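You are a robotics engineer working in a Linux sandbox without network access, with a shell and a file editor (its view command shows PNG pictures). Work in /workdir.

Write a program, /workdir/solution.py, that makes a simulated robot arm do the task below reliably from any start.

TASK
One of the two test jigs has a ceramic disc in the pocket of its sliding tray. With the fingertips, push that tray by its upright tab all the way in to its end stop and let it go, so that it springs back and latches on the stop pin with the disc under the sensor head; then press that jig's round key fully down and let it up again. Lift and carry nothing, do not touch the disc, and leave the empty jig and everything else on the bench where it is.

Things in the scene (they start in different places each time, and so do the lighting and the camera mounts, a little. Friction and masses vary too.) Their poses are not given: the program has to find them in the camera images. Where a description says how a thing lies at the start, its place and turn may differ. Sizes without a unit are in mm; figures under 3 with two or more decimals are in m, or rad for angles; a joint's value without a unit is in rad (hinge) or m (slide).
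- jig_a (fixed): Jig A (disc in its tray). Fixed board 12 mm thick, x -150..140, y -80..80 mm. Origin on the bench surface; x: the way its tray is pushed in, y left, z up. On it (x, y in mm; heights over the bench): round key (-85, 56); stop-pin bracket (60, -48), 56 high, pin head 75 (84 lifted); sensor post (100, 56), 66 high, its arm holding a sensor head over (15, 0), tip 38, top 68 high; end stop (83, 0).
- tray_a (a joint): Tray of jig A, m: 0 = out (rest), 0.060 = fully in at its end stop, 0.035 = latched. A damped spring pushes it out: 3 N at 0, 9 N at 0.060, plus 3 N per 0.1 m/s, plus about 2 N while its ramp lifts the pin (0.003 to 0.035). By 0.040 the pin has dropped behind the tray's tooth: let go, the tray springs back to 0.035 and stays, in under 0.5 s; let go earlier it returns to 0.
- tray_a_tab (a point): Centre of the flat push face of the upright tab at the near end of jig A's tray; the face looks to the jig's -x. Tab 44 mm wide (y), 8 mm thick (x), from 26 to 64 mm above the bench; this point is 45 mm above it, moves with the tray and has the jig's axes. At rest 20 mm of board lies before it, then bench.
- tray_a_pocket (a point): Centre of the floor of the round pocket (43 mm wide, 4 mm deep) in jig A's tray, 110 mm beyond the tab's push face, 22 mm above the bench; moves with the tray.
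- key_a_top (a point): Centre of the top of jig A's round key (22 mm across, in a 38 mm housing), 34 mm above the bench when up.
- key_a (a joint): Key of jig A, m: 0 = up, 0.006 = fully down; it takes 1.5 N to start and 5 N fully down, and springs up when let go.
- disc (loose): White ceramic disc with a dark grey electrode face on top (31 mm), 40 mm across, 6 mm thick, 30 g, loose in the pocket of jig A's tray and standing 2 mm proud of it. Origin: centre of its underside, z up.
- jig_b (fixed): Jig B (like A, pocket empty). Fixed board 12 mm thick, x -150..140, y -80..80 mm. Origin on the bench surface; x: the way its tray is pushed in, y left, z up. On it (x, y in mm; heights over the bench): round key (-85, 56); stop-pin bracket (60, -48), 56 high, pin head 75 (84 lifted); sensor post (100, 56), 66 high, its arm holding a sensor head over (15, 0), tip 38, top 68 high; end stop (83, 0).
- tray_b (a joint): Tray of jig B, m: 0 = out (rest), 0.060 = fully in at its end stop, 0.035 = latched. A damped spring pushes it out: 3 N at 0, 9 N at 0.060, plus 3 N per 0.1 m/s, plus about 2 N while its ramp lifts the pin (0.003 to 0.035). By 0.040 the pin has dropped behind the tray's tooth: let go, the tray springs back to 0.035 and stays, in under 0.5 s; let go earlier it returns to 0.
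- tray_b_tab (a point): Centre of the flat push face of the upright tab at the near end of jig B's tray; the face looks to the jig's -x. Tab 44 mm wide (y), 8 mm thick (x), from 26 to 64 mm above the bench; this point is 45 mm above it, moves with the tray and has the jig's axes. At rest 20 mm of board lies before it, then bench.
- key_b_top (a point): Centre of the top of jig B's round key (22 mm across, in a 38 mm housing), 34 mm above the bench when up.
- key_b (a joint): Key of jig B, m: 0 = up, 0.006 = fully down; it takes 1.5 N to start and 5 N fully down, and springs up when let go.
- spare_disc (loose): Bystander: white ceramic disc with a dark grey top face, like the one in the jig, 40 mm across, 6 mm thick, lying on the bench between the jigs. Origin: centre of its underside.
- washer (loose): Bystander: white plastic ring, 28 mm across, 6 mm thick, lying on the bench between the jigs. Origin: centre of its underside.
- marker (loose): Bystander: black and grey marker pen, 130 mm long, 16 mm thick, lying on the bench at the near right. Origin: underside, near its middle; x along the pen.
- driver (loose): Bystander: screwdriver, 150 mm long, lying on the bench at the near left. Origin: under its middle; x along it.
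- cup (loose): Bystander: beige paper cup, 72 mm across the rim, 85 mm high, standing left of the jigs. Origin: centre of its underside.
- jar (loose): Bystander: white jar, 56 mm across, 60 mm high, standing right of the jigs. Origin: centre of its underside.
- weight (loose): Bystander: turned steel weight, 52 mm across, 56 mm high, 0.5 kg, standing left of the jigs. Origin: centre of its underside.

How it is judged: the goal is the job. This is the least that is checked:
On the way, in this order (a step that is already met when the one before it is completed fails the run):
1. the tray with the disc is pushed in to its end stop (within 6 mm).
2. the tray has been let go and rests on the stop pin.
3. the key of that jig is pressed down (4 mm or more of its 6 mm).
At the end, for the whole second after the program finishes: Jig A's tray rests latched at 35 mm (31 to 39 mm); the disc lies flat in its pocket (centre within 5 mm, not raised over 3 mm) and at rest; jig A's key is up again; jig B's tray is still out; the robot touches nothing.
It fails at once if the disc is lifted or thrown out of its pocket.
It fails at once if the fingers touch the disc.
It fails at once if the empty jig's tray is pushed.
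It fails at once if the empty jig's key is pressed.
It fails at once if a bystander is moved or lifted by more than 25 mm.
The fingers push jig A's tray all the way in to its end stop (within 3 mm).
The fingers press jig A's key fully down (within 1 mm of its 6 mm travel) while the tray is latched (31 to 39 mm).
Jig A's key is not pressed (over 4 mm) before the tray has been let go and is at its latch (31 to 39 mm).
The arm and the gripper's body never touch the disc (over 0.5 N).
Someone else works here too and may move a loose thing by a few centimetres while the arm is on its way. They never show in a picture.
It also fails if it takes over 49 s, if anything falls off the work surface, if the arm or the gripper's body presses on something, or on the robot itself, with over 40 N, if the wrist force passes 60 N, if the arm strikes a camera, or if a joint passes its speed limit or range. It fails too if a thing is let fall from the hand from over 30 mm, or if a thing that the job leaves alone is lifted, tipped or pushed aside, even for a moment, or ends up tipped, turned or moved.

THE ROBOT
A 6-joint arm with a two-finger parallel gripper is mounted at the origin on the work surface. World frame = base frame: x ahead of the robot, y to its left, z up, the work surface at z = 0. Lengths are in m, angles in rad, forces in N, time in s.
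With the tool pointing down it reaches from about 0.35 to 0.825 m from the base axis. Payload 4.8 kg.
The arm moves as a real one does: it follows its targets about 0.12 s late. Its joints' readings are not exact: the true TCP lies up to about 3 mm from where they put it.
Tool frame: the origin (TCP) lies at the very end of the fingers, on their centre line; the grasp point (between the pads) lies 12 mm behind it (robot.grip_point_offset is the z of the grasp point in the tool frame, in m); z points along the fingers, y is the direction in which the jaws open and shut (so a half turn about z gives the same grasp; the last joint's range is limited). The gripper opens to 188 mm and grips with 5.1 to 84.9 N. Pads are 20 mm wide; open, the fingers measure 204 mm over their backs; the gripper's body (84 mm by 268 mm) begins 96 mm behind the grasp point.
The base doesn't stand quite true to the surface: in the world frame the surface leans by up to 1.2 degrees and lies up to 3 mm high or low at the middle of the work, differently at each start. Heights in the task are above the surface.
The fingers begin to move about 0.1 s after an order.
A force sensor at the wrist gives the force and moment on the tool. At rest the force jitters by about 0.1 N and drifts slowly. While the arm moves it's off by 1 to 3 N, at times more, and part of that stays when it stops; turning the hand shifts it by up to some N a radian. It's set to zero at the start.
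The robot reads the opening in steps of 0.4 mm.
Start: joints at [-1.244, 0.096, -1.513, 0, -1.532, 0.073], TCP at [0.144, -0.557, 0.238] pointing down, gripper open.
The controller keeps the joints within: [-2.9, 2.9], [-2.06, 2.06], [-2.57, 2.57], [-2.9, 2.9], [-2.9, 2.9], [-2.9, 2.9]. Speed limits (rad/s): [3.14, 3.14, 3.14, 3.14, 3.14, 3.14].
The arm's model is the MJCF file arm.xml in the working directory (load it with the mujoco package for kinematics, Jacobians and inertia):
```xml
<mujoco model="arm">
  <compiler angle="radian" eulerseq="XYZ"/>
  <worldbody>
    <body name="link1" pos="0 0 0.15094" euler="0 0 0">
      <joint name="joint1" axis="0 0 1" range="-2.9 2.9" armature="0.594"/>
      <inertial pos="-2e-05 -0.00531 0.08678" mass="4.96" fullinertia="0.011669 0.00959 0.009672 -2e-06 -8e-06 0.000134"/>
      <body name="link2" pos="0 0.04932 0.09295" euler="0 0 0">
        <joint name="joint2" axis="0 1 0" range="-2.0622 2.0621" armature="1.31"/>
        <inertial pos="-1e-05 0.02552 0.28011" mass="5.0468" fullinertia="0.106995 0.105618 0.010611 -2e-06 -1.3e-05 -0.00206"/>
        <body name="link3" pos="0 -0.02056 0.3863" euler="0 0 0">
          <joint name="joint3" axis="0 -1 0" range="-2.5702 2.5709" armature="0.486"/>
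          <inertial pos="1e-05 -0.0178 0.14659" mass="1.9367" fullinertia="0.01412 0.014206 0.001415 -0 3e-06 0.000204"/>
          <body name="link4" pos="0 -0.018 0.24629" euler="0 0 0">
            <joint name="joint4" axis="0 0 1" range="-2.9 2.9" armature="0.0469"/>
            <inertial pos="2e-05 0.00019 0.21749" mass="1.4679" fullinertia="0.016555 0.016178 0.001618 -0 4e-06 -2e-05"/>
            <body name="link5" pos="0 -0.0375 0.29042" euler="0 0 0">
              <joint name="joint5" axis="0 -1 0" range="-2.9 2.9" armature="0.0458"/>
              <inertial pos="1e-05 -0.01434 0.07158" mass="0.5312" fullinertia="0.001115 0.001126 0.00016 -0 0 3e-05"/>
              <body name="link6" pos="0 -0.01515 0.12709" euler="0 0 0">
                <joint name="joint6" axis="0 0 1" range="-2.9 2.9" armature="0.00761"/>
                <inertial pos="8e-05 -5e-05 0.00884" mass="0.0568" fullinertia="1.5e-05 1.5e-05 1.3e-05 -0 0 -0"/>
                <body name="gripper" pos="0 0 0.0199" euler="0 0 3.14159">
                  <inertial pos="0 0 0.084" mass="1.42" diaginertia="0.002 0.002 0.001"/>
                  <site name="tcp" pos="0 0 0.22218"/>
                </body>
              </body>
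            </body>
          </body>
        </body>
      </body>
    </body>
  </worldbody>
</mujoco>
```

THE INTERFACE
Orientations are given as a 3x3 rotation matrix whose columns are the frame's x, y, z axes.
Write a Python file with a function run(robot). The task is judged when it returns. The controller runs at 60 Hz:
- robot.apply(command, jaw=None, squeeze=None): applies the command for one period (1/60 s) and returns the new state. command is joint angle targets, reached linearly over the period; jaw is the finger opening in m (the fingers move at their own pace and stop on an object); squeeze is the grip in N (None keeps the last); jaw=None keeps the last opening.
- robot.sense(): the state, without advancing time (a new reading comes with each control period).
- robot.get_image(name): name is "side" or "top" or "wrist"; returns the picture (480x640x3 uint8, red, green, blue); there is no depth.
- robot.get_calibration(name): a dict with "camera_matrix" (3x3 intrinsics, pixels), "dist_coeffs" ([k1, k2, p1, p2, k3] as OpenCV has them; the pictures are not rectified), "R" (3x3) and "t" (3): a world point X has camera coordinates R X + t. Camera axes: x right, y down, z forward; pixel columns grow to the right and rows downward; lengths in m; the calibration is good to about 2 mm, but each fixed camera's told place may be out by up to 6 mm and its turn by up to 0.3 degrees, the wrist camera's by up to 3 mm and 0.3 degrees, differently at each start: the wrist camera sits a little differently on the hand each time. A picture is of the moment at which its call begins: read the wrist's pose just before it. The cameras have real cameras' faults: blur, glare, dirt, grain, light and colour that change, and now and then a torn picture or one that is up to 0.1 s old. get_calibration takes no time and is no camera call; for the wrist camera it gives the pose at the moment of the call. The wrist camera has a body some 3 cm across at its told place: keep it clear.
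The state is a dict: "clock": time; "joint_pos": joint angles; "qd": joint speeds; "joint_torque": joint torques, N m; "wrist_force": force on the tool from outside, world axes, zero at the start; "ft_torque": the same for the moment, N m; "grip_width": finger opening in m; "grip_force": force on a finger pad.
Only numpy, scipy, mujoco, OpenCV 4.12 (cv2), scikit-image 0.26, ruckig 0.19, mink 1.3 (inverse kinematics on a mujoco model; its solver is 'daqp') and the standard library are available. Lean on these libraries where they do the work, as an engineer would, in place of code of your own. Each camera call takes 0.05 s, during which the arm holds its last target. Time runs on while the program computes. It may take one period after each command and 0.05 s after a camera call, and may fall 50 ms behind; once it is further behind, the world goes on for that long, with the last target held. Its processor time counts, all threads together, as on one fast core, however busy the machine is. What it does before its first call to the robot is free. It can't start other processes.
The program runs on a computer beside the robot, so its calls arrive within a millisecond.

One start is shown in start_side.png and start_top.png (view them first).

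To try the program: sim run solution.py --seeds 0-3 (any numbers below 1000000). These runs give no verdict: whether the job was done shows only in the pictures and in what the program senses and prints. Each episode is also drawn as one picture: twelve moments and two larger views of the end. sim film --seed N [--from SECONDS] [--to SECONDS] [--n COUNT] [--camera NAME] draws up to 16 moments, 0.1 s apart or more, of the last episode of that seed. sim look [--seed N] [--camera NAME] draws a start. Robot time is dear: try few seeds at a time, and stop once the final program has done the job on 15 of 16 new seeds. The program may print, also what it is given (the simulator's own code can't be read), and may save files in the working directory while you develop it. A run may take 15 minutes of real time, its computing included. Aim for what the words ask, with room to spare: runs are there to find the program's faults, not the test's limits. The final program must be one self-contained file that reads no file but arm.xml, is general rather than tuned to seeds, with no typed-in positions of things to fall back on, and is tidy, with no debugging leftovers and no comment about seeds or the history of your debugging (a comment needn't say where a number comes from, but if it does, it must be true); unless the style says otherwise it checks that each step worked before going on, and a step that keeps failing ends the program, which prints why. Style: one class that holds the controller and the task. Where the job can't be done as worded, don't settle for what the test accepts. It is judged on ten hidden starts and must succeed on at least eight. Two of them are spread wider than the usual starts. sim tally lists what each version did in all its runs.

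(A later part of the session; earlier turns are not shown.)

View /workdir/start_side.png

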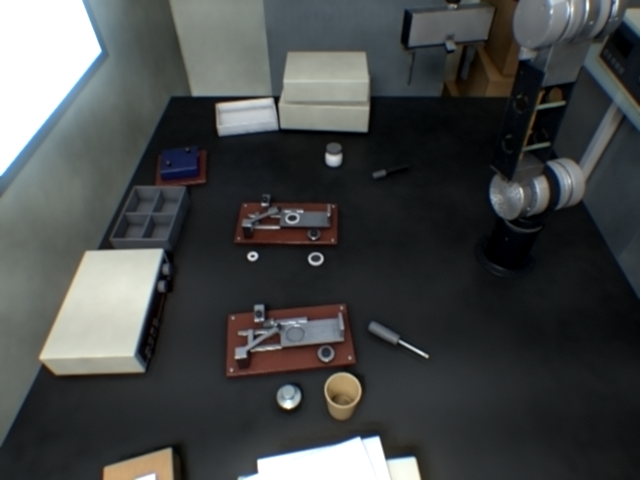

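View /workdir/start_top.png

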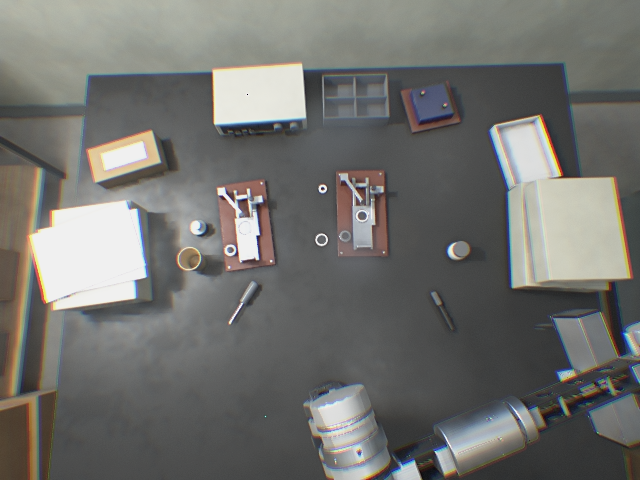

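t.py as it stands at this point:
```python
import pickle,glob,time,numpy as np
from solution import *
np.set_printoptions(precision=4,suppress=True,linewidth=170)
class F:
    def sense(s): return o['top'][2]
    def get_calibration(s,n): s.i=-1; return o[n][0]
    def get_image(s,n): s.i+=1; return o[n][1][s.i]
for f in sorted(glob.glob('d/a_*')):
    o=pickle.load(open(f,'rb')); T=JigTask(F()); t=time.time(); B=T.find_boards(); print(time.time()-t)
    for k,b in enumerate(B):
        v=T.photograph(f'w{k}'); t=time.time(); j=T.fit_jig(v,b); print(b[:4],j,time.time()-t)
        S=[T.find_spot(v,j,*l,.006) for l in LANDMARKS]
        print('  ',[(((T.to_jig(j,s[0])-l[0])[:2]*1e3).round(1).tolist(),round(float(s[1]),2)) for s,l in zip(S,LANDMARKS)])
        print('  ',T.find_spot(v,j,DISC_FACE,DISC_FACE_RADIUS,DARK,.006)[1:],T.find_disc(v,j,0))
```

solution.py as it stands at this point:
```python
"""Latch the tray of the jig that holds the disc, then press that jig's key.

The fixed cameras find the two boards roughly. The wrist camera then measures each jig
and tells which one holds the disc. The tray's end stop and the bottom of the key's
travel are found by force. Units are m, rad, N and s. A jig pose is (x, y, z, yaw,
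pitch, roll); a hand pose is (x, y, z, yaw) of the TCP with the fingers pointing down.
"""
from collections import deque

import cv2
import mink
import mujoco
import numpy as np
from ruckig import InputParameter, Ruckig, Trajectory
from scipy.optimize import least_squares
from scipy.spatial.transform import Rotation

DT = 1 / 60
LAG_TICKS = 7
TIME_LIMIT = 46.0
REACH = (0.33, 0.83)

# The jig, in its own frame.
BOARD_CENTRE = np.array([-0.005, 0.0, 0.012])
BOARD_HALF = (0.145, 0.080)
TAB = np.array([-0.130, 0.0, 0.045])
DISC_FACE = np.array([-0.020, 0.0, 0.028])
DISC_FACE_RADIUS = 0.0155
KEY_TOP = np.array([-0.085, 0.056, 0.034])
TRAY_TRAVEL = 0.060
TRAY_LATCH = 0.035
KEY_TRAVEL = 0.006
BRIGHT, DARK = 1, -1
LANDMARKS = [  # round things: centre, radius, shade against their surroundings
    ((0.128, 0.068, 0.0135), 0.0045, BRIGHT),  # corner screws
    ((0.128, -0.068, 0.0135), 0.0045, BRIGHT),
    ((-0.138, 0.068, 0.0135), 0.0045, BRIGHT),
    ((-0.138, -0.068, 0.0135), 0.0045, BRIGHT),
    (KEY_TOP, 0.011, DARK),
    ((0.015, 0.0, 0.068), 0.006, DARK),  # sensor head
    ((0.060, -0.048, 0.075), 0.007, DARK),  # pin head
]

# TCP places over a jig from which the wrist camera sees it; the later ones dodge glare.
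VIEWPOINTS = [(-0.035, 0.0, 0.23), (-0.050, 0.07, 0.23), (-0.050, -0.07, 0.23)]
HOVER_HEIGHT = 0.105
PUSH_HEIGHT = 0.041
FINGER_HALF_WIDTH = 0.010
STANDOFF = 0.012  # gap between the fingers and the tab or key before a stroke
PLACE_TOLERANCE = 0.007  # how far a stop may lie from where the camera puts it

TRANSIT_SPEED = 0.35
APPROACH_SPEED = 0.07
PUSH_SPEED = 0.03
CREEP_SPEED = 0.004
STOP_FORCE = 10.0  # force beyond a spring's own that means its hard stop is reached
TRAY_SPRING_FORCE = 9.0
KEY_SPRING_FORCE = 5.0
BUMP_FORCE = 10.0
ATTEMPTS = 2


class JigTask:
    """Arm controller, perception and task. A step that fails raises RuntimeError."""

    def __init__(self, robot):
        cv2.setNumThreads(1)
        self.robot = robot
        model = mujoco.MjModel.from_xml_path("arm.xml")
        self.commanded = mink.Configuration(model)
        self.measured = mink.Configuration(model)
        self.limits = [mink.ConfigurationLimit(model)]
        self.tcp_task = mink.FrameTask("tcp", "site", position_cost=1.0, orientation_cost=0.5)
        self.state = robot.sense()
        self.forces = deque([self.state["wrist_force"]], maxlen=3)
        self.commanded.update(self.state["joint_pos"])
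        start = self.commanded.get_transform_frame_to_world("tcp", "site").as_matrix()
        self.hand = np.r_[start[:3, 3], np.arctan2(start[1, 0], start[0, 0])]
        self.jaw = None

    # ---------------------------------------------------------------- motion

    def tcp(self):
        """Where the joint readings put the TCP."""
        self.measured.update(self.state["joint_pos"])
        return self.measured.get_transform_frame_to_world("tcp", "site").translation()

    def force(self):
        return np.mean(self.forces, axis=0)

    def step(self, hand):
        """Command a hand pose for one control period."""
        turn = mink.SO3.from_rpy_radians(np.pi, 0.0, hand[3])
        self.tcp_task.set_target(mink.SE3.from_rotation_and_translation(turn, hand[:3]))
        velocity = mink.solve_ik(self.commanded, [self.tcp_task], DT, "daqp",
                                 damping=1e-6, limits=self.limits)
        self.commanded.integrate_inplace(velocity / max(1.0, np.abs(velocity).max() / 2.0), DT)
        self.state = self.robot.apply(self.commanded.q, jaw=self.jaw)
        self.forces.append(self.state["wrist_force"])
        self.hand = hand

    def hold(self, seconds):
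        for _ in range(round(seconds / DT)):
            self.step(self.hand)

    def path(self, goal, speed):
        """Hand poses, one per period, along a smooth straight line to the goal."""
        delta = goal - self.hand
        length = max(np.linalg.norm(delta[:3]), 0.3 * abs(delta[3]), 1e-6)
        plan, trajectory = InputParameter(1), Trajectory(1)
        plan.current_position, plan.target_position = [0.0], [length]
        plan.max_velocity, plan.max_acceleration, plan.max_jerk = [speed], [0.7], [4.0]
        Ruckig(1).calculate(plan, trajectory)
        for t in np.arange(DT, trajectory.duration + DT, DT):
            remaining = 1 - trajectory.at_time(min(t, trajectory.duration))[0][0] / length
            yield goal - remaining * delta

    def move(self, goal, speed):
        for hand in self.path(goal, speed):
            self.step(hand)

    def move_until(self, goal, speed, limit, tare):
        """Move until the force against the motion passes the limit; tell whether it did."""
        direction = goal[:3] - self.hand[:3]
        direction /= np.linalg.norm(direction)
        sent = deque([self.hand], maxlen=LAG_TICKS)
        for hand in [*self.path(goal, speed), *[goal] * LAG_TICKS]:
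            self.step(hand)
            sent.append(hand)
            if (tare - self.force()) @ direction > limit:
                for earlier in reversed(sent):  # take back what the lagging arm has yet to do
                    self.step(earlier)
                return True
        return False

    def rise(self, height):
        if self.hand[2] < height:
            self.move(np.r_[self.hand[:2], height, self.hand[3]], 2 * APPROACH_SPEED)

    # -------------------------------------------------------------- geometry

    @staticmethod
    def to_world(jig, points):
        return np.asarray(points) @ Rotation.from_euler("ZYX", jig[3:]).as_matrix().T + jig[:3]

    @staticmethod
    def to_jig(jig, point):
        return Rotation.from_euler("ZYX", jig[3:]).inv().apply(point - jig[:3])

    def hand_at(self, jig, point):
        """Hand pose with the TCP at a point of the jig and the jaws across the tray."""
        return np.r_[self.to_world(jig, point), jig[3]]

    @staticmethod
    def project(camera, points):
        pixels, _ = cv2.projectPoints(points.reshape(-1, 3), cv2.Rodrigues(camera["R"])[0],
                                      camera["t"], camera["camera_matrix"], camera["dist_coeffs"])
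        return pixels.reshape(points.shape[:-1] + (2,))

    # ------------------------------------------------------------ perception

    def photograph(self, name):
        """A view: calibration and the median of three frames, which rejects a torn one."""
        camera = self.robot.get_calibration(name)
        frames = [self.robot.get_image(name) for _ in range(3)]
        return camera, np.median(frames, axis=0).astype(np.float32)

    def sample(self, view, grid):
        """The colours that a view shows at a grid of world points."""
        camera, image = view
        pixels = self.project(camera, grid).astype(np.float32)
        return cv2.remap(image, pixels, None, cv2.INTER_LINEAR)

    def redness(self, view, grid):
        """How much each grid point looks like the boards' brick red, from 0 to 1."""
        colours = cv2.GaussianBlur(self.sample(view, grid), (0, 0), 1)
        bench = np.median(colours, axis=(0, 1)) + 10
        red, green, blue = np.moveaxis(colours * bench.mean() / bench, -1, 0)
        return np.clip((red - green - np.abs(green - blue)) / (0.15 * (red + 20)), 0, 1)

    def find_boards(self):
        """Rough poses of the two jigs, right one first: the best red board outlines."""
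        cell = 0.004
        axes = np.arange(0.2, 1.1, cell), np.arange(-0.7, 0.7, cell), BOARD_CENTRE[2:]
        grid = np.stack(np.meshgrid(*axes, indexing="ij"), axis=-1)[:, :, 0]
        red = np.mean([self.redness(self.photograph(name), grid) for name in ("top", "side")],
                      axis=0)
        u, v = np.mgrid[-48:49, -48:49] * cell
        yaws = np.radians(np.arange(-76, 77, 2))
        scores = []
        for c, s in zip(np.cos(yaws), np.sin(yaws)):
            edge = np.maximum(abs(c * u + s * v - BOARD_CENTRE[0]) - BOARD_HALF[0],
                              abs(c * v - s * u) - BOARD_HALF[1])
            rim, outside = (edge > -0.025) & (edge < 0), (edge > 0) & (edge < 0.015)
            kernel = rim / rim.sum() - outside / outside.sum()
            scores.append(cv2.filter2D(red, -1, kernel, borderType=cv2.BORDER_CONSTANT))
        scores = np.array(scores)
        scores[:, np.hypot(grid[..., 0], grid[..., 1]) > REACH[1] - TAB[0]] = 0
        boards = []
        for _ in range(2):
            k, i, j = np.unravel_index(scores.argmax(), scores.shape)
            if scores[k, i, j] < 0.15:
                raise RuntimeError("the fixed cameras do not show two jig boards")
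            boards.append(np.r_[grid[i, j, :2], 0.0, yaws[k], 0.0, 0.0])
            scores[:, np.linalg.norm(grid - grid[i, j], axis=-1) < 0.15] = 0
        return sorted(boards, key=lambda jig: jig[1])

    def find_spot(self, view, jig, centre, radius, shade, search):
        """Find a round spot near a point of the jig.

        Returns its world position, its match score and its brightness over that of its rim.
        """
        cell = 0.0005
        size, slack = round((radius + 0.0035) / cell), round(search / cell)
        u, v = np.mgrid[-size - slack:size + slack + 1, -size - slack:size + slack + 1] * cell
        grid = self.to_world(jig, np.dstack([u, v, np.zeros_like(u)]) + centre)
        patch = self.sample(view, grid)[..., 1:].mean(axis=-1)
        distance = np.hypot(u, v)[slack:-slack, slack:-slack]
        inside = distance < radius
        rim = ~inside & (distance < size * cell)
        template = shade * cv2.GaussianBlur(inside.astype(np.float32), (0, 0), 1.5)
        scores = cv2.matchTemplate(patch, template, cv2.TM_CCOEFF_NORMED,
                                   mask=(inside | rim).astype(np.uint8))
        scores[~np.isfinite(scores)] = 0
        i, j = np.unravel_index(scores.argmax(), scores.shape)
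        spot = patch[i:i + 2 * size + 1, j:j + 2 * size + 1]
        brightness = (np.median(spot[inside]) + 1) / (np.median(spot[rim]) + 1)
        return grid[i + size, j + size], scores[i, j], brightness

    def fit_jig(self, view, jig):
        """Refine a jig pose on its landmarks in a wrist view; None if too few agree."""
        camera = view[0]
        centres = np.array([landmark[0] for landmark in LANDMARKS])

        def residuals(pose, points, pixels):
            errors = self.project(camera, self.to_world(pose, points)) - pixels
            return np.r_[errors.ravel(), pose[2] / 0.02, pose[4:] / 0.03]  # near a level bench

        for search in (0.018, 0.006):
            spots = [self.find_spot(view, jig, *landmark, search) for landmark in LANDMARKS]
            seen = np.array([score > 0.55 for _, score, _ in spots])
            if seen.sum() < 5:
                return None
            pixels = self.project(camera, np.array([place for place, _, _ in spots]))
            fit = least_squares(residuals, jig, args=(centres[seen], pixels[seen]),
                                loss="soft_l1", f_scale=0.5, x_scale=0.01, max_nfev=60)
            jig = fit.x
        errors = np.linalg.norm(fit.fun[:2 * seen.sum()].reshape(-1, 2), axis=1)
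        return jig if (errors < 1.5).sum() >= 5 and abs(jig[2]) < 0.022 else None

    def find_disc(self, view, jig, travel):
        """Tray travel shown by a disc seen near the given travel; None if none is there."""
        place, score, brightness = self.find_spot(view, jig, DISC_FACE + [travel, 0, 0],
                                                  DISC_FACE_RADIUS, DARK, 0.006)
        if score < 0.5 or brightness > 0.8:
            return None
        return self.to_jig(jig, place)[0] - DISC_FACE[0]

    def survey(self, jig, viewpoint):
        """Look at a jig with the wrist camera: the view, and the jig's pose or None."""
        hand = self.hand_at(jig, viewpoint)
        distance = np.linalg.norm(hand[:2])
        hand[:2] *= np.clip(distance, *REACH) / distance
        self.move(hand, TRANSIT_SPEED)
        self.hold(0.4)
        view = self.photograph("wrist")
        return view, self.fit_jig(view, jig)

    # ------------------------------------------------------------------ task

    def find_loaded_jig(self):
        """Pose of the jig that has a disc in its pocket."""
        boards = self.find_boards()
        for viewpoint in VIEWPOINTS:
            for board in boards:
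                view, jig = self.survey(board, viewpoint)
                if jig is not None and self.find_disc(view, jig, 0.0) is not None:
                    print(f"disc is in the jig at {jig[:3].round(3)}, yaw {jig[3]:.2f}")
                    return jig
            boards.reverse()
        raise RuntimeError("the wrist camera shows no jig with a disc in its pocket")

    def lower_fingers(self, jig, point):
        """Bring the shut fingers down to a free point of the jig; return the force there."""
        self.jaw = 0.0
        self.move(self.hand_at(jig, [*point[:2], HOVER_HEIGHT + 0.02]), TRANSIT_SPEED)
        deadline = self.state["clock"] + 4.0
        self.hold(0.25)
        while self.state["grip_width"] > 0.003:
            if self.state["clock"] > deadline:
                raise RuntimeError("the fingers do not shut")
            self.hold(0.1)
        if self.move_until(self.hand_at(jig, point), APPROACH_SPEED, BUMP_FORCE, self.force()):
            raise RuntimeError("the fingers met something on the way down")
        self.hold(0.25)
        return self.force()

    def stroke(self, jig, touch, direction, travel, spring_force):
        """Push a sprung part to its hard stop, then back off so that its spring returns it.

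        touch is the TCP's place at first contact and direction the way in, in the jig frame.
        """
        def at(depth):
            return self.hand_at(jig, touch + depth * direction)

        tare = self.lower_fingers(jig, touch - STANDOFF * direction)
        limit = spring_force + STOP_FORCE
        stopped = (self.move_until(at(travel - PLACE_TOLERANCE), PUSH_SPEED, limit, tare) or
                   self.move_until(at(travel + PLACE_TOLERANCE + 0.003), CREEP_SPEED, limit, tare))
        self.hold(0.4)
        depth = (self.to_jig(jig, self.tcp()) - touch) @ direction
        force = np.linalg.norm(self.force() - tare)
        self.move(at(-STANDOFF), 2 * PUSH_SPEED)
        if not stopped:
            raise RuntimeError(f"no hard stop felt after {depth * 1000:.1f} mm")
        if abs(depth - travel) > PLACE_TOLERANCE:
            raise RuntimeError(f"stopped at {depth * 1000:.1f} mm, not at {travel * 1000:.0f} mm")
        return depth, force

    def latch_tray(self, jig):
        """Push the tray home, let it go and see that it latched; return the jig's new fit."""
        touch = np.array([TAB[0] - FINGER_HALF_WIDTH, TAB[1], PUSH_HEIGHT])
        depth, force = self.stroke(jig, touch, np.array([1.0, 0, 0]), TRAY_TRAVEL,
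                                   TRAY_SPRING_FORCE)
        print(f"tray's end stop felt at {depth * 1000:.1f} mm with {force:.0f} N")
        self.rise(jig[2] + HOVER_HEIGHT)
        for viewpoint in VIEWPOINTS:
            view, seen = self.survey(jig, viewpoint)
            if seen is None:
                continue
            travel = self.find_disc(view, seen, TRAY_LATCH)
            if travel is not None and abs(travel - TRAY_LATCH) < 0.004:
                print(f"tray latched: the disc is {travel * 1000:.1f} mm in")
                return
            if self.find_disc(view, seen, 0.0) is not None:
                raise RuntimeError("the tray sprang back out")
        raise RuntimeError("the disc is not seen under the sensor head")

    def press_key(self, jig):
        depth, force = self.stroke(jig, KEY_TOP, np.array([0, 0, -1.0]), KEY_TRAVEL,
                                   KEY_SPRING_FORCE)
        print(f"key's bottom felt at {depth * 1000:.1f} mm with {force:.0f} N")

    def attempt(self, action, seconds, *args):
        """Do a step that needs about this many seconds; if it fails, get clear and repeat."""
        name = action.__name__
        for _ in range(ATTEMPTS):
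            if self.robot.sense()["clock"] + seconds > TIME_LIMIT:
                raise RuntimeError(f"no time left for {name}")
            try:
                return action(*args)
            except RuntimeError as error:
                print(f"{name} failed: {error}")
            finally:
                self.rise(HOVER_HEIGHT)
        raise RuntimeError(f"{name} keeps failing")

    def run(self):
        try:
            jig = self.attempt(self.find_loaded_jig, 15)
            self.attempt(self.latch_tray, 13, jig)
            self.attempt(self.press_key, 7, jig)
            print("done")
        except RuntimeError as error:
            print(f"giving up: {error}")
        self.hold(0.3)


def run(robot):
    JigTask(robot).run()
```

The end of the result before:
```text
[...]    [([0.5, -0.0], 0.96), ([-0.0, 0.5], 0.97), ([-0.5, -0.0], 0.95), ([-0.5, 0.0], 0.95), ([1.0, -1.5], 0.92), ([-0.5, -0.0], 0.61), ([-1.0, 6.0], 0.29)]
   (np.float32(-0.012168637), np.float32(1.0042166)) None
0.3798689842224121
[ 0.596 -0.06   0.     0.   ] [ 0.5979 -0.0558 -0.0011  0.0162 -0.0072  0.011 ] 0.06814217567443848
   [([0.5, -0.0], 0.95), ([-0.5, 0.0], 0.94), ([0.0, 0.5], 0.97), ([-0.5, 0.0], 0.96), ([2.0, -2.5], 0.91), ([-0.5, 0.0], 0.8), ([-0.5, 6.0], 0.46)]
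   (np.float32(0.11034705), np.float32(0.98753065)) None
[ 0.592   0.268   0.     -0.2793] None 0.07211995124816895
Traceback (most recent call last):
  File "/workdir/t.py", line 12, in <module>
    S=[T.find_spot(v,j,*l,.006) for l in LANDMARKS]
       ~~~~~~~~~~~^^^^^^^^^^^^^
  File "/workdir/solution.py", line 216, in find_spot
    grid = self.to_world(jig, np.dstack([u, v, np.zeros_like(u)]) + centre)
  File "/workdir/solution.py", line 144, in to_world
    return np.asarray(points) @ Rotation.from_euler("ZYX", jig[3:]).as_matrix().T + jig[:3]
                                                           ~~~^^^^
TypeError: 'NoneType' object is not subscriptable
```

```bash
cd /workdir; sed -i 's/((0.060, -0.048, 0.075), 0.007/((0.060, -0.036, 0.075), 0.007/; s/    (KEY_TOP, 0.011, DARK),/    ((-0.085, 0.056, 0.029), 0.011, DARK),  # key, half way up its dark side/' solution.py; python3 t.py
```

```text
0.423992395401001
[ 0.556  -0.204   0.      0.0349] [ 0.5559 -0.1954 -0.0003  0.0341 -0.0283  0.0099] 0.0693824291229248
   [([0.5, -0.0], 0.97), ([0.0, 0.5], 0.97), ([0.0, 0.5], 0.96), ([-0.5, 0.5], 0.95), ([-0.5, -1.0], 0.88), ([-0.0, -0.0], 0.68), ([-0.0, 0.0], 0.85)]
   (np.float32(0.9655825), np.float32(0.5290337)) 3.8163916471489756e-17
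[0.628 0.112 0.    0.   ] [ 0.6287  0.1184  0.003   0.0217 -0.0268  0.012 ] 0.06888127326965332
   [([0.5, 0.0], 0.96), ([0.0, 0.5], 0.97), ([-0.0, 0.0], 0.95), ([-0.0, -0.0], 0.95), ([0.0, -1.0], 0.91), ([-0.0, -0.0], 0.61), ([-0.0, -0.5], 0.81)]
   (np.float32(0.020525243), np.float32(1.0032457)) None
0.3615694046020508
[ 0.596 -0.06   0.     0.   ] [ 0.5978 -0.0558 -0.001   0.0145 -0.0098  0.0182] 0.06626439094543457
   [([0.0, 0.5], 0.95), ([-0.0, 0.5], 0.94), ([0.0, 0.5], 0.96), ([-0.5, -0.5], 0.96), ([0.0, -1.5], 0.9), ([0.0, 0.0], 0.8), ([0.0, -0.5], 0.87)]
   (np.float32(0.12448709), np.float32(0.98740125)) None
[ 0.592   0.268   0.     -0.2793] [ 0.584   0.2664  0.0029 -0.2147 -0.0038  0.02  ] 0.07338309288024902
   [([0.5, 0.5], 0.94), ([-0.0, 0.5], 0.94), ([0.0, 0.5], 0.96), ([-0.5, 0.0], 0.95), ([-0.0, -2.0], 0.86), ([-0.5, -0.0], 0.69), ([0.5, -1.0], 0.89)]
   (np.float32(0.936142), np.float32(0.50972515)) 2.42861286636753e-17
0.3550450801849365
[ 0.628  -0.116   0.     -0.2443] [ 0.6366 -0.1182  0.0007 -0.2275  0.0094 -0.0124] 0.06641697883605957
   [([3.0, 0.0], 0.44), ([0.0, -0.0], 0.97), ([-0.5, 0.0], 0.99), ([-0.0, -0.0], 0.96), ([2.0, 0.5], 0.93), ([0.0, -0.0], 0.68), ([-0.0, -0.0], 0.82)]
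   (np.float32(0.08676674), np.float32(0.9999345)) None
[ 0.708   0.08    0.     -0.2094] [ 0.7157  0.0753  0.0002 -0.214   0.0055 -0.013 ] 0.06982541084289551
   [([2.5, -0.5], 0.54), ([-0.5, 0.0], 0.97), ([-0.0, -0.5], 0.98), ([0.0, 0.0], 0.99), ([1.5, -0.0], 0.93), ([-0.0, -0.0], 0.67), ([-0.0, 0.0], 0.81)]
   (np.float32(0.9734341), np.float32(0.46482623)) 0.000500000000000056
0.3491628170013428
[ 0.66   -0.252   0.      0.2443] [ 0.6676 -0.2639 -0.0005  0.2169  0.012   0.0019] 0.07138490676879883
   [([1.0, 0.0], 0.58), ([-0.5, 0.0], 0.97), ([-0.5, -0.0], 0.98), ([-0.0, -0.0], 0.98), ([1.0, -1.5], 0.9), ([-0.5, 0.5], 0.63), ([-0.5, 0.5], 0.64)]
   (np.float32(0.9597502), np.float32(0.5934292)) 4.5102810375396984e-17
[0.536  0.128  0.     0.1047] [ 0.5431  0.1192  0.0008  0.1045  0.0096 -0.0042] 0.06982016563415527
   [([1.0, -0.0], 0.46), ([-0.0, 0.0], 0.97), ([-0.5, 0.5], 0.99), ([0.0, 0.0], 0.98), ([2.0, -1.5], 0.86), ([-0.5, 0.5], 0.55), ([0.0, 0.0], 0.56)]
   (np.float32(0.10617457), np.float32(1.0076389)) None
```

```bash
cd /workdir; sed -i 's/^VIEWPOINTS = .*/VIEWPOINTS = [(-0.015, 0.0, 0.23), (-0.020, 0.06, 0.23), (-0.020, -0.06, 0.23)]/; s/for search in (0.018, 0.006)/for search in (0.026, 0.012, 0.005)/' solution.py; grep -n "^VIEWP\|for search" solution.py
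cat > t2.py <<'E'
exec(open('t.py').read().split('for f in')[0])
rng=np.random.default_rng(0)
for f in sorted(glob.glob('d/a_*')):
    o=pickle.load(open(f,'rb')); T=JigTask(F()); B=T.find_boards()
    for k,b in enumerate(B):
        v=T.photograph(f'w{k}'); j=T.fit_jig(v,b); E=[]
        for _ in range(20):
            s=j*[1,1,0,1,0,0]+rng.uniform(-1,1,6)*[.018,.018,0,.08,0,0]; r=T.fit_jig(v,s)
            E.append(-1 if r is None else round(1e3*np.linalg.norm(T.to_world(r,KEY_TOP)-T.to_world(j,KEY_TOP)),1))
        print(np.array(E))
E
python3 t2.py; cat solution.py tail.txt > dev.py; sim run dev.py --seeds 0-1
```

```text
45:VIEWPOINTS = [(-0.015, 0.0, 0.23), (-0.020, 0.06, 0.23), (-0.020, -0.06, 0.23)]
239:        for search in (0.026, 0.012, 0.005):
[0.2 0.6 0.2 0.8 0.4 0.1 0.2 0.5 0.1 0.2 0.2 0.3 0.5 0.1 0.3 0.2 0.2 0.2 0.2 0.3]
[0.3 0.3 0.4 0.1 0.2 0.2 0.2 0.6 0.2 0.4 0.1 0.2 0.6 0.2 0.6 0.4 0.1 0.2 0.4 0.4]
[0.6 0.2 0.4 0.4 0.4 0.2 0.4 0.3 0.  0.3 0.4 0.3 0.6 0.2 0.2 0.4 0.6 0.4 0.3 0.6]
[0.7 0.9 0.6 0.4 0.5 0.9 0.4 0.7 0.4 0.2 0.7 0.8 0.5 0.9 0.5 0.4 0.7 1.  0.9 0.9]
[0.2 0.1 0.1 0.7 0.5 0.3 0.1 0.3 0.3 0.2 0.2 0.1 0.6 0.2 0.5 0.5 0.4 0.3 0.9 0.6]
[0.2 0.5 0.5 0.3 0.4 0.5 0.3 0.1 0.6 0.1 0.1 0.2 0.2 0.3 0.5 0.1 0.3 0.2 0.3 0.2]
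[0.2 0.9 0.4 0.8 0.6 0.5 0.7 0.7 0.4 0.7 0.2 0.5 0.8 0.3 0.6 0.5 0.3 0.3 0.4 0.2]
[ 0.2 -1.   0.2  0.2 -1.   0.3 -1.   0.2  0.3  0.2  0.5 -1.   0.2 -1.   0.6  0.7  0.5 -1.  -1.   0.5]
seed 0: ran (27.52 s, 1.32 s of it while the program computed)
  peaks (forces smoothed over 0.04 s; joint_speed as a share of its limit): {'wrist_N': 3.46, 'joint_speed': 0.25}
  printed:
    find_loaded_jig failed: the wrist camera shows no jig with a disc in its pocket
    find_loaded_jig failed: the wrist camera shows no jig with a disc in its pocket
    giving up: find_loaded_jig keeps failing
    d/r_215576_15203.pkl
seed 1: ran (30.46 s, 0.24 s of it while the program computed)
  peaks (forces smoothed over 0.04 s; joint_speed as a share of its limit): {'wrist_N': 21.62, 'joint_speed': 0.25}
  printed:
    disc is in the jig at [ 0.668 -0.264 -0.001], yaw 0.22
    latch_tray failed: no hard stop felt after 61.0 mm
    latch_tray failed: no hard stop felt after 60.9 mm
    giving up: latch_tray keeps failing
    d/r_215568_36880.pkl
seed 0 drawn, picture: /workdir/pics/film_7_0.png
seed 1 drawn, picture: /workdir/pics/film_7_1.png
2 run
```

```bash
cd /workdir; cat > v.py <<'E'
import pickle,sys,numpy as np,cv2
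from solution import *
np.set_printoptions(precision=4,suppress=True,linewidth=170)
T=JigTask.__new__(JigTask)
L,V=pickle.load(open('d/r_215576_15203.pkl','rb'))
cv2.imwrite('m.png',np.vstack([np.hstack([v[2] for v in V[2:5]]),np.hstack([v[2] for v in V[5:8]])])[...,::-1])
for v in V[2:8]:
    print(v[3],v[4]); j=v[3] if v[4] is None else v[4]; w=(v[1],v[2].astype('f4'))
    S=[T.find_spot(w,j,*l,.026) for l in LANDMARKS]
    print('  ',[(((T.to_jig(j,s[0])-l[0])[:2]*1e3).round(1).tolist(),round(float(s[1]),2)) for s,l in zip(S,LANDMARKS)],T.find_spot(w,j,DISC_FACE,DISC_FACE_RADIUS,DARK,.006)[1:])
L,V=pickle.load(open('d/r_215568_36880.pkl','rb')); j=V[2][4]
np.set_printoptions(precision=2)
for r in L[(L[:,0]>3)&(L[:,0]<17)][::10]: print(np.r_[r[0],T.to_jig(j,r[1:4])*1e3,T.to_jig(j,r[5:8])*1e3,r[8:14],r[14]*1e3])
E
python3 v.py
```

View /workdir/m.png

```text
[ 0.584  -0.068   0.     -0.1047  0.      0.    ] [ 0.582  -0.067   0.0032 -0.1196  0.0002  0.0158]
   [([-0.0, -0.0], 0.92), ([0.0, 0.0], 0.97), ([-0.5, -0.0], 0.88), ([0.0, 0.0], 0.94), ([1.0, -2.0], 0.84), ([11.0, -8.0], 0.7), ([0.5, 0.0], 0.94)] (np.float32(0.08558068), np.float32(1.0))
[ 0.532   0.256   0.     -0.2094  0.      0.    ] [ 0.529   0.25    0.0065 -0.2497  0.0041  0.0133]
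   [([-0.0, -0.0], 0.88), ([-0.5, 0.0], 0.98), ([-0.5, -0.0], 0.8), ([-0.5, 0.0], 0.94), ([1.0, -2.0], 0.56), ([10.5, -7.5], 0.68), ([0.5, 0.0], 0.73)] (np.float32(0.82141155), np.float32(0.92626953))
[ 0.532   0.256   0.     -0.2094  0.      0.    ] [ 0.5285  0.2503  0.0057 -0.2488  0.0015  0.0034]
   [([0.5, -0.0], 0.89), ([-0.5, 0.0], 0.97), ([-1.0, 0.0], 0.84), ([0.0, 0.5], 0.96), ([1.0, -2.0], 0.77), ([9.0, 18.0], 0.72), ([-0.0, 1.0], 0.75)] (np.float32(0.8290052), np.float32(0.90628815))
[ 0.584  -0.068   0.     -0.1047  0.      0.    ] [ 0.5818 -0.067   0.0027 -0.1191  0.      0.0027]
   [([0.5, -0.0], 0.94), ([-0.5, 0.0], 0.98), ([-1.0, -0.0], 0.97), ([0.0, 0.5], 0.98), ([0.5, -1.5], 0.93), ([9.0, 18.0], 0.72), ([0.5, 0.5], 0.83)] (np.float32(0.102509074), np.float32(1.0))
[ 0.584  -0.068   0.     -0.1047  0.      0.    ] [ 0.5824 -0.0679  0.0037 -0.1194  0.0024  0.0246]
   [([-0.0, 0.0], 0.86), ([-0.5, 0.0], 0.97), ([-0.0, 0.5], 0.8), ([-0.5, 0.5], 0.95), ([1.0, -2.5], 0.65), ([-0.5, -0.0], 0.66), ([0.0, -0.5], 0.89)] (np.float32(0.0), np.float32(1.0))
[ 0.532   0.256   0.     -0.2094  0.      0.    ] None
   [([3.0, -9.5], 0.86), ([-3.5, -12.0], 0.98), ([4.0, -10.5], 0.54), ([-7.0, -1.0], 0.91), ([19.5, -18.0], 0.48), ([8.0, -23.0], 0.6), ([-2.0, -10.5], 0.89)] (np.float32(0.8731226), np.float32(0.90099716))
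[  3.01 -22.53  12.23 230.55 -21.85  13.97 230.68   0.46   7.23  -1.36   0.11  -0.02   0.1  187.98]
[  3.17 -22.53  12.23 230.55 -21.7   13.71 230.62   0.78   7.3   -1.35   0.11  -0.     0.13 187.98]
[  3.54 -23.05  12.18 230.13 -22.37  12.5  230.53   0.59   7.38  -1.66   0.09   0.01   0.13 187.98]
[  3.71 -31.91  11.34 222.91 -24.12  11.5  228.41   1.88   7.04  -0.59   0.09  -0.11   0.12 157.95]
[  3.88 -55.57   9.11 203.62 -38.11  10.64 215.53   0.95   7.62  -2.02   0.13  -0.07   0.12 118.17]
[  4.04 -90.72   5.79 174.96 -66.26   7.82 192.98   1.28   8.54  -1.03   0.13  -0.06   0.12  77.61]
[   4.21 -124.52    2.6   147.4  -102.12    4.35  164.33    1.61    6.45   -1.39    0.11    0.01    0.12   37.44]
[   4.38 -145.38    0.62  130.39 -136.86    1.24  140.12    0.82    7.17   -0.39    0.13    0.07    0.13    3.12]
[   4.54 -151.83    0.02  125.14 -152.87   -1.69  127.4     0.57    6.1    -1.25    0.      0.09    0.12    0.39]
[   4.71 -152.     -0.    125.   -154.08   -1.58  125.14    1.16    6.93   -1.47    0.12   -0.      0.09    0.39]
[   4.88 -152.     -0.    125.   -153.86   -1.82  125.19    1.05    7.16   -1.09    0.11   -0.01    0.13    0.39]
[   5.04 -152.     -0.    121.97 -153.43   -1.64  124.88    0.73    7.28   -0.89    0.11    0.      0.13    0.39]
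[   5.21 -152.     -0.    110.93 -152.17   -0.95  120.6     1.06    7.36   -1.3     0.12   -0.      0.13    0.39]
[   5.38 -152.     -0.     99.26 -151.81   -0.42  109.26    0.49    6.94   -2.44    0.11    0.02    0.11    0.39]
[   5.54 -152.     -0.     87.59 -151.89   -0.1    96.19    1.71    6.99   -0.71    0.09   -0.      0.11    0.39]
[   5.71 -152.     -0.     75.93 -151.88    0.04   83.86    0.34    6.88   -2.59    0.1     0.01    0.13    0.39]
[   5.88 -152.     -0.     64.26 -151.83    0.13   71.98    0.77    7.12   -1.29    0.1     0.01    0.12    0.39]
[   6.04 -152.     -0.     52.59 -151.77    0.21   60.25    0.95    6.53   -0.76    0.11    0.01    0.12    0.39]
[   6.21 -152.     -0.     42.51 -151.74    0.32   48.64    0.62    7.52   -1.05    0.12   -0.01    0.11    0.39]
[   6.38 -152.     -0.     41.   -151.88    0.53   41.57    0.43    7.36   -1.85    0.11    0.01    0.12    0.39]
[   6.54 -152.     -0.     41.   -151.57    0.28   41.17    0.86    7.17   -1.31    0.1     0.      0.11    0.39]
[   6.71 -152.     -0.     41.   -151.56    0.27   41.17    0.86    7.14   -1.22    0.11   -0.01    0.12    0.39]
[   6.88 -149.6    -0.     41.   -151.52    0.25   40.97    1.5     7.05   -0.65    0.08   -0.04    0.12    0.39]
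[   7.04 -144.6    -0.     41.   -150.66    0.69   38.16    0.82    7.47   -1.95    0.11    0.05    0.12    0.39]
[   7.21 -139.6     0.     41.   -143.91   -0.34   39.77    0.43    7.03   -1.78    0.1    -0.      0.12    0.39]
[   7.38 -134.6    -0.     41.   -139.     -0.13   40.41   -2.83    5.22   -0.38   -0.37    0.7     0.11    0.39]
[   7.54 -129.6    -0.     41.   -134.64   -0.11   40.41   -4.02    5.85   -0.18   -0.2     1.      0.1     0.39]
[   7.71 -124.6    -0.     41.   -131.12   -0.15   40.4    -6.72    7.22    1.64    0.13    1.77    0.11    0.39]
[   7.88 -119.6     0.     41.   -126.5    -0.13   40.39   -7.32    7.72    1.63    0.18    1.91    0.11    0.39]
[   8.04 -114.6    -0.     41.   -121.87   -0.1    40.36   -8.37    7.99    1.9     0.23    2.07    0.11    0.39]
[   8.21 -109.6    -0.     41.   -117.31   -0.08   40.34   -9.13    8.72    2.28    0.33    2.19    0.11    0.39]
[   8.38 -104.6    -0.     41.   -112.25   -0.06   40.31   -7.2     8.08    3.06    0.29    2.39    0.12    0.39]
[   8.54  -99.6    -0.     41.   -106.02    0.01   40.28   -6.6     7.66    0.58    0.1     1.72    0.13    0.39]
[   8.71  -94.6    -0.     41.   -101.19    0.05   40.25   -6.97    7.      1.17    0.11    1.82    0.12    0.39]
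[  8.88 -89.6    0.    41.   -96.45   0.08  40.23  -7.62   7.08   1.88   0.14   1.95   0.12   0.39]
[  9.04 -87.    -0.    41.   -91.94   0.1   40.2   -7.22   7.25   1.64   0.18   1.96   0.12   0.39]
[  9.21 -86.98  -0.    41.   -90.53   0.11  40.2   -7.21   7.38   1.96   0.17   1.89   0.11   0.39]
[  9.38 -86.33  -0.    41.   -90.26   0.12  40.2   -7.54   7.19   1.84   0.2    1.92   0.13   0.39]
[  9.54 -85.66  -0.    41.   -89.66   0.12  40.2   -7.39   7.61   1.88   0.19   1.94   0.12   0.39]
[  9.71 -84.99  -0.    41.   -89.02   0.12  40.19  -7.38   7.65   2.11   0.17   1.96   0.13   0.39]
[  9.88 -84.33  -0.    41.   -88.39   0.13  40.19  -7.62   7.49   2.11   0.19   1.98   0.12   0.39]
[ 10.04 -83.66   0.    41.   -87.75   0.13  40.19  -7.49   7.38   2.     0.21   1.98   0.1    0.39]
[ 10.21 -82.99  -0.    41.   -87.11   0.14  40.18  -7.56   7.43   2.24   0.18   1.98   0.1    0.39]
[ 10.38 -82.33  -0.    41.   -86.47   0.14  40.18  -7.59   7.46   2.05   0.17   2.     0.11   0.39]
[ 10.54 -81.66  -0.    41.   -85.84   0.15  40.18  -7.82   7.49   1.95   0.19   2.     0.11   0.39]
[ 10.71 -80.99   0.    41.   -85.2    0.15  40.17  -7.8    7.46   2.24   0.19   2.05   0.1    0.39]
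[ 10.88 -80.33  -0.    41.   -84.56   0.15  40.17  -7.88   7.6    2.24   0.19   2.06   0.1    0.39]
[ 11.04 -79.66  -0.    41.   -83.93   0.16  40.17  -8.07   7.42   2.32   0.18   2.08   0.12   0.39]
[ 11.21 -78.99   0.    41.   -83.29   0.16  40.16  -8.02   7.52   2.36   0.17   2.08   0.13   0.39]
[ 11.38 -78.33   0.    41.   -82.66   0.17  40.16  -7.87   7.59   2.36   0.21   2.09   0.12   0.39]
[ 11.54 -77.66  -0.    41.   -82.03   0.17  40.16  -8.32   7.38   2.41   0.18   2.11   0.11   0.39]
[ 11.71 -76.99   0.    41.   -81.4    0.17  40.16  -8.25   7.34   2.2    0.19   2.14   0.12   0.39]
[ 11.88 -76.33   0.    41.   -80.77   0.18  40.15  -8.54   7.5    2.49   0.21   2.13   0.12   0.39]
[ 12.04 -75.66  -0.    41.   -80.14   0.18  40.15  -8.14   7.5    2.41   0.21   2.17   0.13   0.39]
[ 12.21 -74.99  -0.    41.   -79.51   0.19  40.15  -8.45   7.72   2.67   0.23   2.16   0.1    0.39]
[ 12.38 -74.33  -0.    41.   -79.     0.19  40.14  -8.94   7.69   2.78   0.26   2.27   0.11   0.39]
[ 12.54 -73.66  -0.    41.   -79.     0.17  40.15 -10.26   8.33   3.81   0.37   2.5    0.1    0.39]
[ 12.71 -72.99  -0.    41.   -79.     0.15  40.16 -11.47   8.75   4.87   0.47   2.73   0.1    0.39]
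[ 12.88 -72.33   0.    41.   -79.     0.16  40.16 -12.87   8.81   5.43   0.44   3.05   0.12   0.39]
[ 13.04 -71.66  -0.    41.   -78.99   0.16  40.15 -14.41   8.58   6.45   0.42   3.34   0.13   0.39]
[ 13.21 -70.99  -0.    41.   -78.99   0.17  40.15 -15.82   8.41   7.42   0.37   3.66   0.11   0.39]
[ 13.38 -70.33  -0.    41.   -78.99   0.18  40.15 -17.18   8.42   8.16   0.32   3.97   0.12   0.39]
[ 13.54 -70.    -0.    41.   -78.99   0.19  40.14 -18.44   8.23   8.97   0.31   4.22   0.12   0.39]
[ 13.71 -70.    -0.    41.   -78.99   0.19  40.14 -18.58   8.22   8.99   0.31   4.27   0.13   0.39]
[ 13.88 -70.    -0.    41.   -78.99   0.19  40.14 -18.51   8.19   9.05   0.3    4.24   0.11   0.39]
[ 14.04 -70.02  -0.    41.   -78.99   0.19  40.14 -18.54   8.26   9.04   0.31   4.24   0.13   0.39]
[ 14.21 -74.71  -0.    41.   -78.99   0.19  40.14 -18.59   8.27   9.03   0.33   4.26   0.13   0.39]
[ 14.38 -84.65  -0.    41.   -79.81   0.25  40.13  -6.5    6.24   4.23  -0.11   1.66   0.11   0.39]
[ 14.54 -94.65  -0.    41.   -88.18   0.21  40.16  -5.14   6.04   2.6   -0.25   1.42   0.09   0.39]
[  14.71 -104.65   -0.     41.    -97.6     0.14   40.21   -4.19    6.04    2.04   -0.23    1.22    0.09    0.39]
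[  14.88 -114.65   -0.     41.   -104.32    1.24   39.93    1.7     6.81   -0.75   -0.01    0.02    0.12    0.39]
[  15.04 -124.65   -0.     41.   -113.61    2.9    40.3     1.12    7.17   -1.25    0.12   -0.      0.1     0.39]
[  15.21 -134.65   -0.     41.   -125.98    1.46   40.84    0.39    6.52   -2.22    0.1     0.01    0.12    0.39]
[  15.38 -144.65   -0.     41.   -137.77   -0.03   41.04    2.03    6.09   -1.75    0.09    0.02    0.11    0.39]
[  15.54 -151.68    0.     41.   -148.83   -1.03   41.09   -0.      6.36   -1.33    0.02    0.04    0.09    0.39]
[  15.71 -152.     -0.     41.39 -152.36   -0.18   41.08    0.63    7.11   -1.55    0.1     0.      0.1     0.39]
[  15.88 -152.12   -0.01   51.05 -152.24   -0.33   42.53    0.88    6.58   -1.86    0.08   -0.01    0.13    0.39]
[  16.04 -152.38   -0.04   73.08 -154.88    1.43   55.79    0.73    6.92   -3.3     0.12    0.02    0.13    0.39]
[  16.21 -152.63   -0.07   94.83 -153.47   -0.23   80.44    0.01    7.52   -1.85    0.1     0.      0.12    0.39]
[  16.38 -152.74   -0.08  103.72 -153.03   -0.85   99.22    0.92    7.07   -0.14    0.09    0.01    0.09    0.39]
[  16.54 -152.72   -0.08  104.39 -153.39   -0.59  103.55    0.68    7.06   -1.36    0.09   -0.      0.09    0.39]
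[  16.71 -152.44   -0.05  112.54 -153.54   -0.14  105.77    0.67    7.14   -2.23    0.1     0.02    0.12    0.39]
[  16.88 -152.06   -0.01  123.35 -152.4    -0.16  116.8     0.68    7.44   -1.57    0.1    -0.01    0.12    0.39]
```

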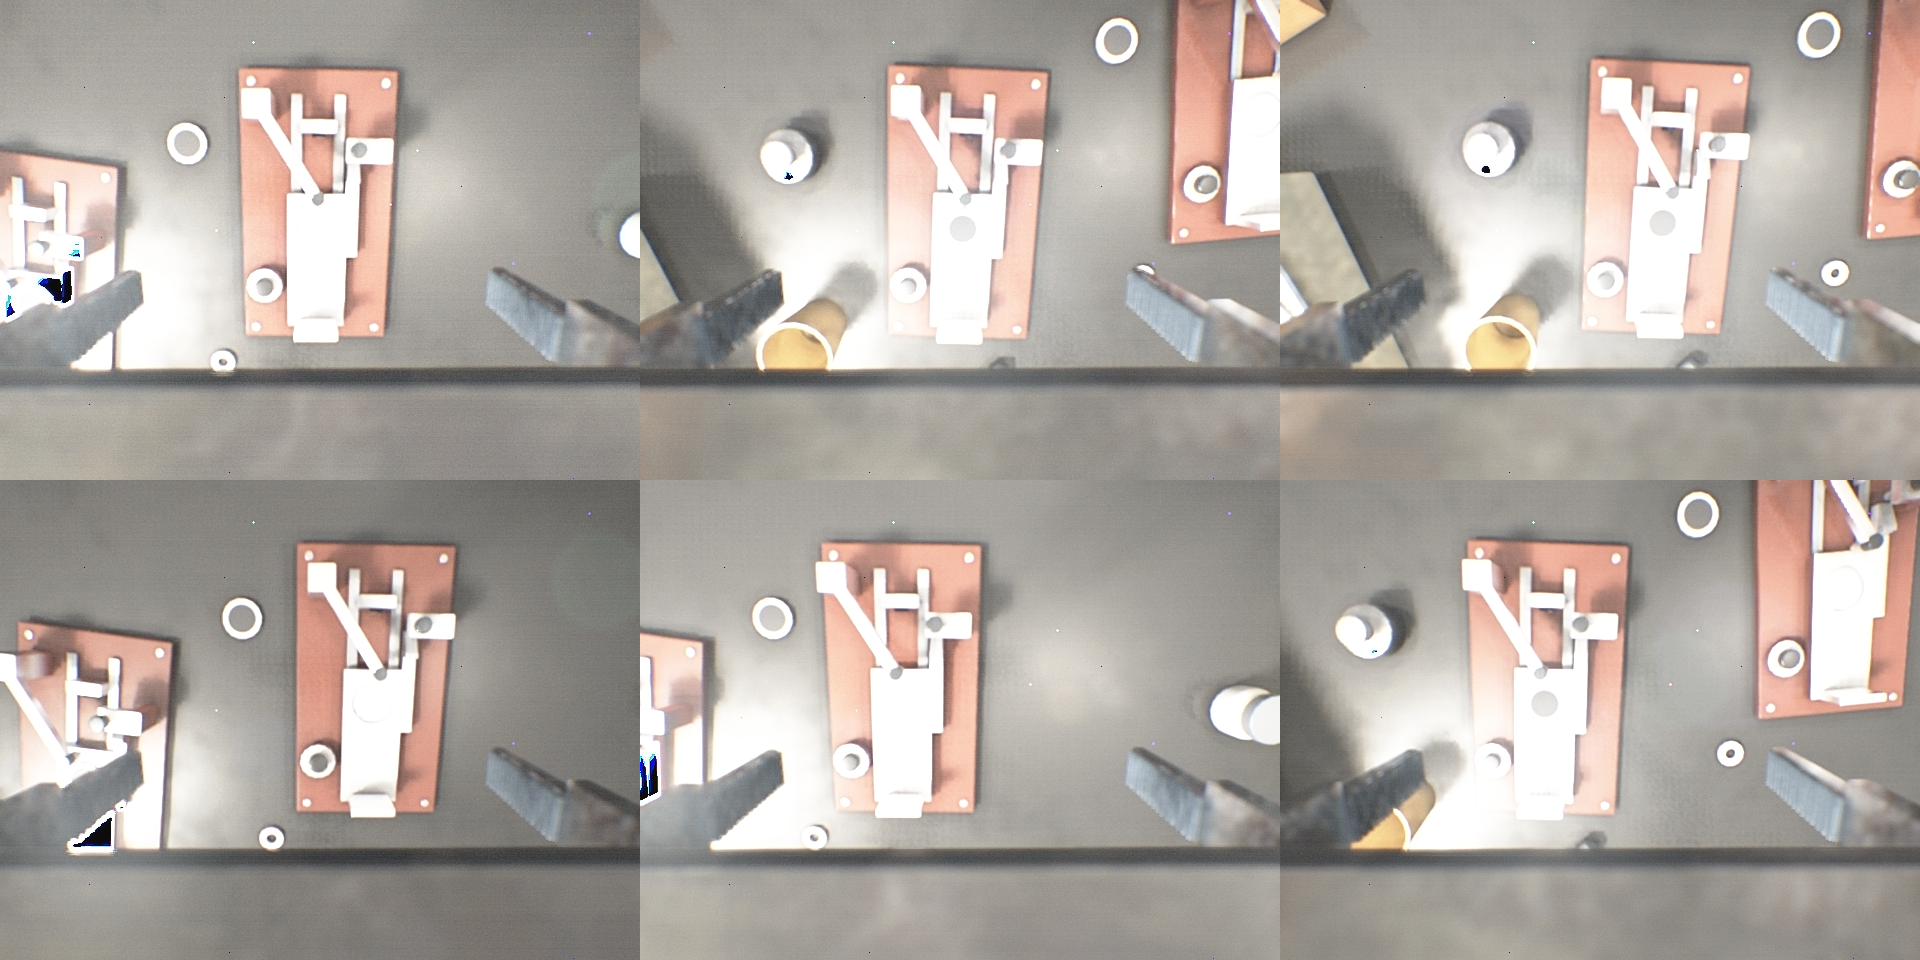

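```bash
cd /workdir; cat > ed.py <<'E'
s=open('solution.py').read()
def rep(a,b):
    global s
    assert s.count(a)==1,a
    s=s.replace(a,b)
rep("(-0.020, 0.06, 0.23), (-0.020, -0.06, 0.23)","(-0.020, 0.13, 0.23), (-0.020, -0.13, 0.23)")
rep("CREEP_SPEED = 0.004","CREEP_SPEED = 0.008")
rep("PLACE_TOLERANCE = 0.007  # how far a stop may lie from where the camera puts it\n","PLACE_TOLERANCE = 0.008  # how far a stop may lie from where the camera puts it\nOVERTRAVEL = 0.025  # the arm gives under load, so its target may run this far past a stop\n")
rep("        self.jaw = None\n","")
rep("        self.jaw = 0.0\n","")
rep("jaw=self.jaw","jaw=0.0")
rep('"""Command a hand pose for one control period."""','"""Command a hand pose, with the fingers shut, for one control period."""')
a=s.index("        for search in (0.026"); b=s.index("    def find_disc")
s=s[:a]+'''        for search, needed in ((0.026, 3), (0.012, 4), (0.005, 5)):
            spots = [self.find_spot(view, jig, *landmark, search) for landmark in LANDMARKS]
            places = np.array([place for place, _, _ in spots])
            seen = np.flatnonzero([score > 0.5 for _, score, _ in spots])
            if len(seen) < needed:
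                return None
            _, agree = cv2.estimateAffinePartial2D(centres[seen, :2], places[seen, :2],
                                                   ransacReprojThreshold=0.004)
            seen = seen[agree.ravel() > 0]
            if len(seen) < needed:
                return None
            jig = least_squares(residuals, jig, loss="soft_l1", f_scale=0.5, x_scale=0.01,
                                args=(centres[seen], self.project(camera, places[seen]))).x
        return jig if abs(jig[2]) < 0.022 and np.abs(jig[4:]).max() < 0.07 else None

'''+s[b:]
rep("if score < 0.5 or brightness > 0.8:","if score < 0.55 or brightness > 0.98:")
rep('''(self.move_until(at(travel - PLACE_TOLERANCE), PUSH_SPEED, limit, tare) or
                   self.move_until(at(travel + PLACE_TOLERANCE + 0.003), CREEP_SPEED, limit, tare))''','''(self.move_until(at(travel - 0.004), PUSH_SPEED, limit, tare) or
                   self.move_until(at(travel + OVERTRAVEL), CREEP_SPEED, limit, tare))''')
rep("see that it latched; return the jig's new fit.","see that it latched.")
open('solution.py','w').write(s)
E
python3 ed.py && python3 t2.py && cat solution.py tail.txt > dev.py && sim run dev.py --seeds 0-2
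```

```text
[0.3 0.4 0.5 0.1 0.1 0.5 0.4 0.3 0.6 0.2 0.6 0.4 0.2 0.3 0.1 0.1 0.1 0.6 0.2 0.4]
[0.3 0.3 0.2 0.3 0.5 0.2 0.3 0.4 0.1 0.2 0.2 0.3 0.1 0.1 0.1 0.3 0.3 0.1 0.3 0.1]
[0.4 0.3 0.5 0.4 0.3 0.3 0.3 0.1 0.3 0.2 0.2 0.2 0.1 0.2 0.1 0.5 0.4 0.3 0.2 0.3]
[0.7 0.2 0.7 0.6 0.8 0.9 0.6 0.5 0.8 0.1 0.4 0.4 1.  0.5 0.1 0.5 0.8 0.6 0.8 0.8]
[0.3 0.1 0.4 0.2 0.3 0.3 0.3 0.1 0.4 0.4 0.2 0.1 0.5 0.2 0.4 0.8 0.1 0.3 0.9 0.6]
[0.4 0.3 0.1 0.3 0.2 0.3 0.1 0.2 0.2 0.1 0.2 0.2 0.4 0.4 0.1 0.1 0.3 0.6 0.2 0.1]
[0.2 0.4 0.2 0.1 0.2 0.3 0.2 0.3 0.3 0.4 0.1 0.2 0.4 0.4 0.1 0.1 0.2 0.2 0.2 0.2]
[0.3 0.4 3.3 0.2 0.1 0.1 2.4 0.6 3.3 0.6 0.1 3.  3.4 0.3 0.5 0.5 0.3 0.2 0.6 0.8]
seed 0: ran (43.31 s, 0.78 s of it while the program computed)
  peaks (forces smoothed over 0.04 s; joint_speed as a share of its limit): {'wrist_N': 24.54, 'joint_speed': 0.24}
  printed:
    disc is in the jig at [0.529 0.25  0.006], yaw -0.25
    tray's end stop felt at 60.6 mm with 23 N
    latch_tray failed: the disc is not seen under the sensor head
    tray's end stop felt at 60.6 mm with 25 N
    tray latched: the disc is 34.0 mm in
    key's bottom felt at 6.5 mm with 18 N
    done
    d/r_216653_15203.pkl
seed 1: ran (24.37 s, 0.43 s of it while the program computed)
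  peaks (forces smoothed over 0.04 s; joint_speed as a share of its limit): {'wrist_N': 23.41, 'joint_speed': 0.27}
  printed:
    disc is in the jig at [ 0.668 -0.263 -0.001], yaw 0.22
    tray's end stop felt at 60.8 mm with 24 N
    tray latched: the disc is 34.0 mm in
    key's bottom felt at 5.6 mm with 19 N
    done
    d/r_216636_36880.pkl
seed 2: ran (27.05 s, 0.55 s of it while the program computed)
  peaks (forces smoothed over 0.04 s; joint_speed as a share of its limit): {'wrist_N': 22.37, 'joint_speed': 0.28}
  printed:
    disc is in the jig at [0.584 0.266 0.003], yaw -0.21
    tray's end stop felt at 61.2 mm with 23 N
    tray latched: the disc is 34.5 mm in
    key's bottom felt at 4.9 mm with 18 N
    done
    d/r_216639_51308.pkl
seed 0 drawn, picture: /workdir/pics/film_10_0.png
seed 1 drawn, picture: /workdir/pics/film_10_1.png
seed 2 drawn, picture: /workdir/pics/film_10_2.png
3 run
```

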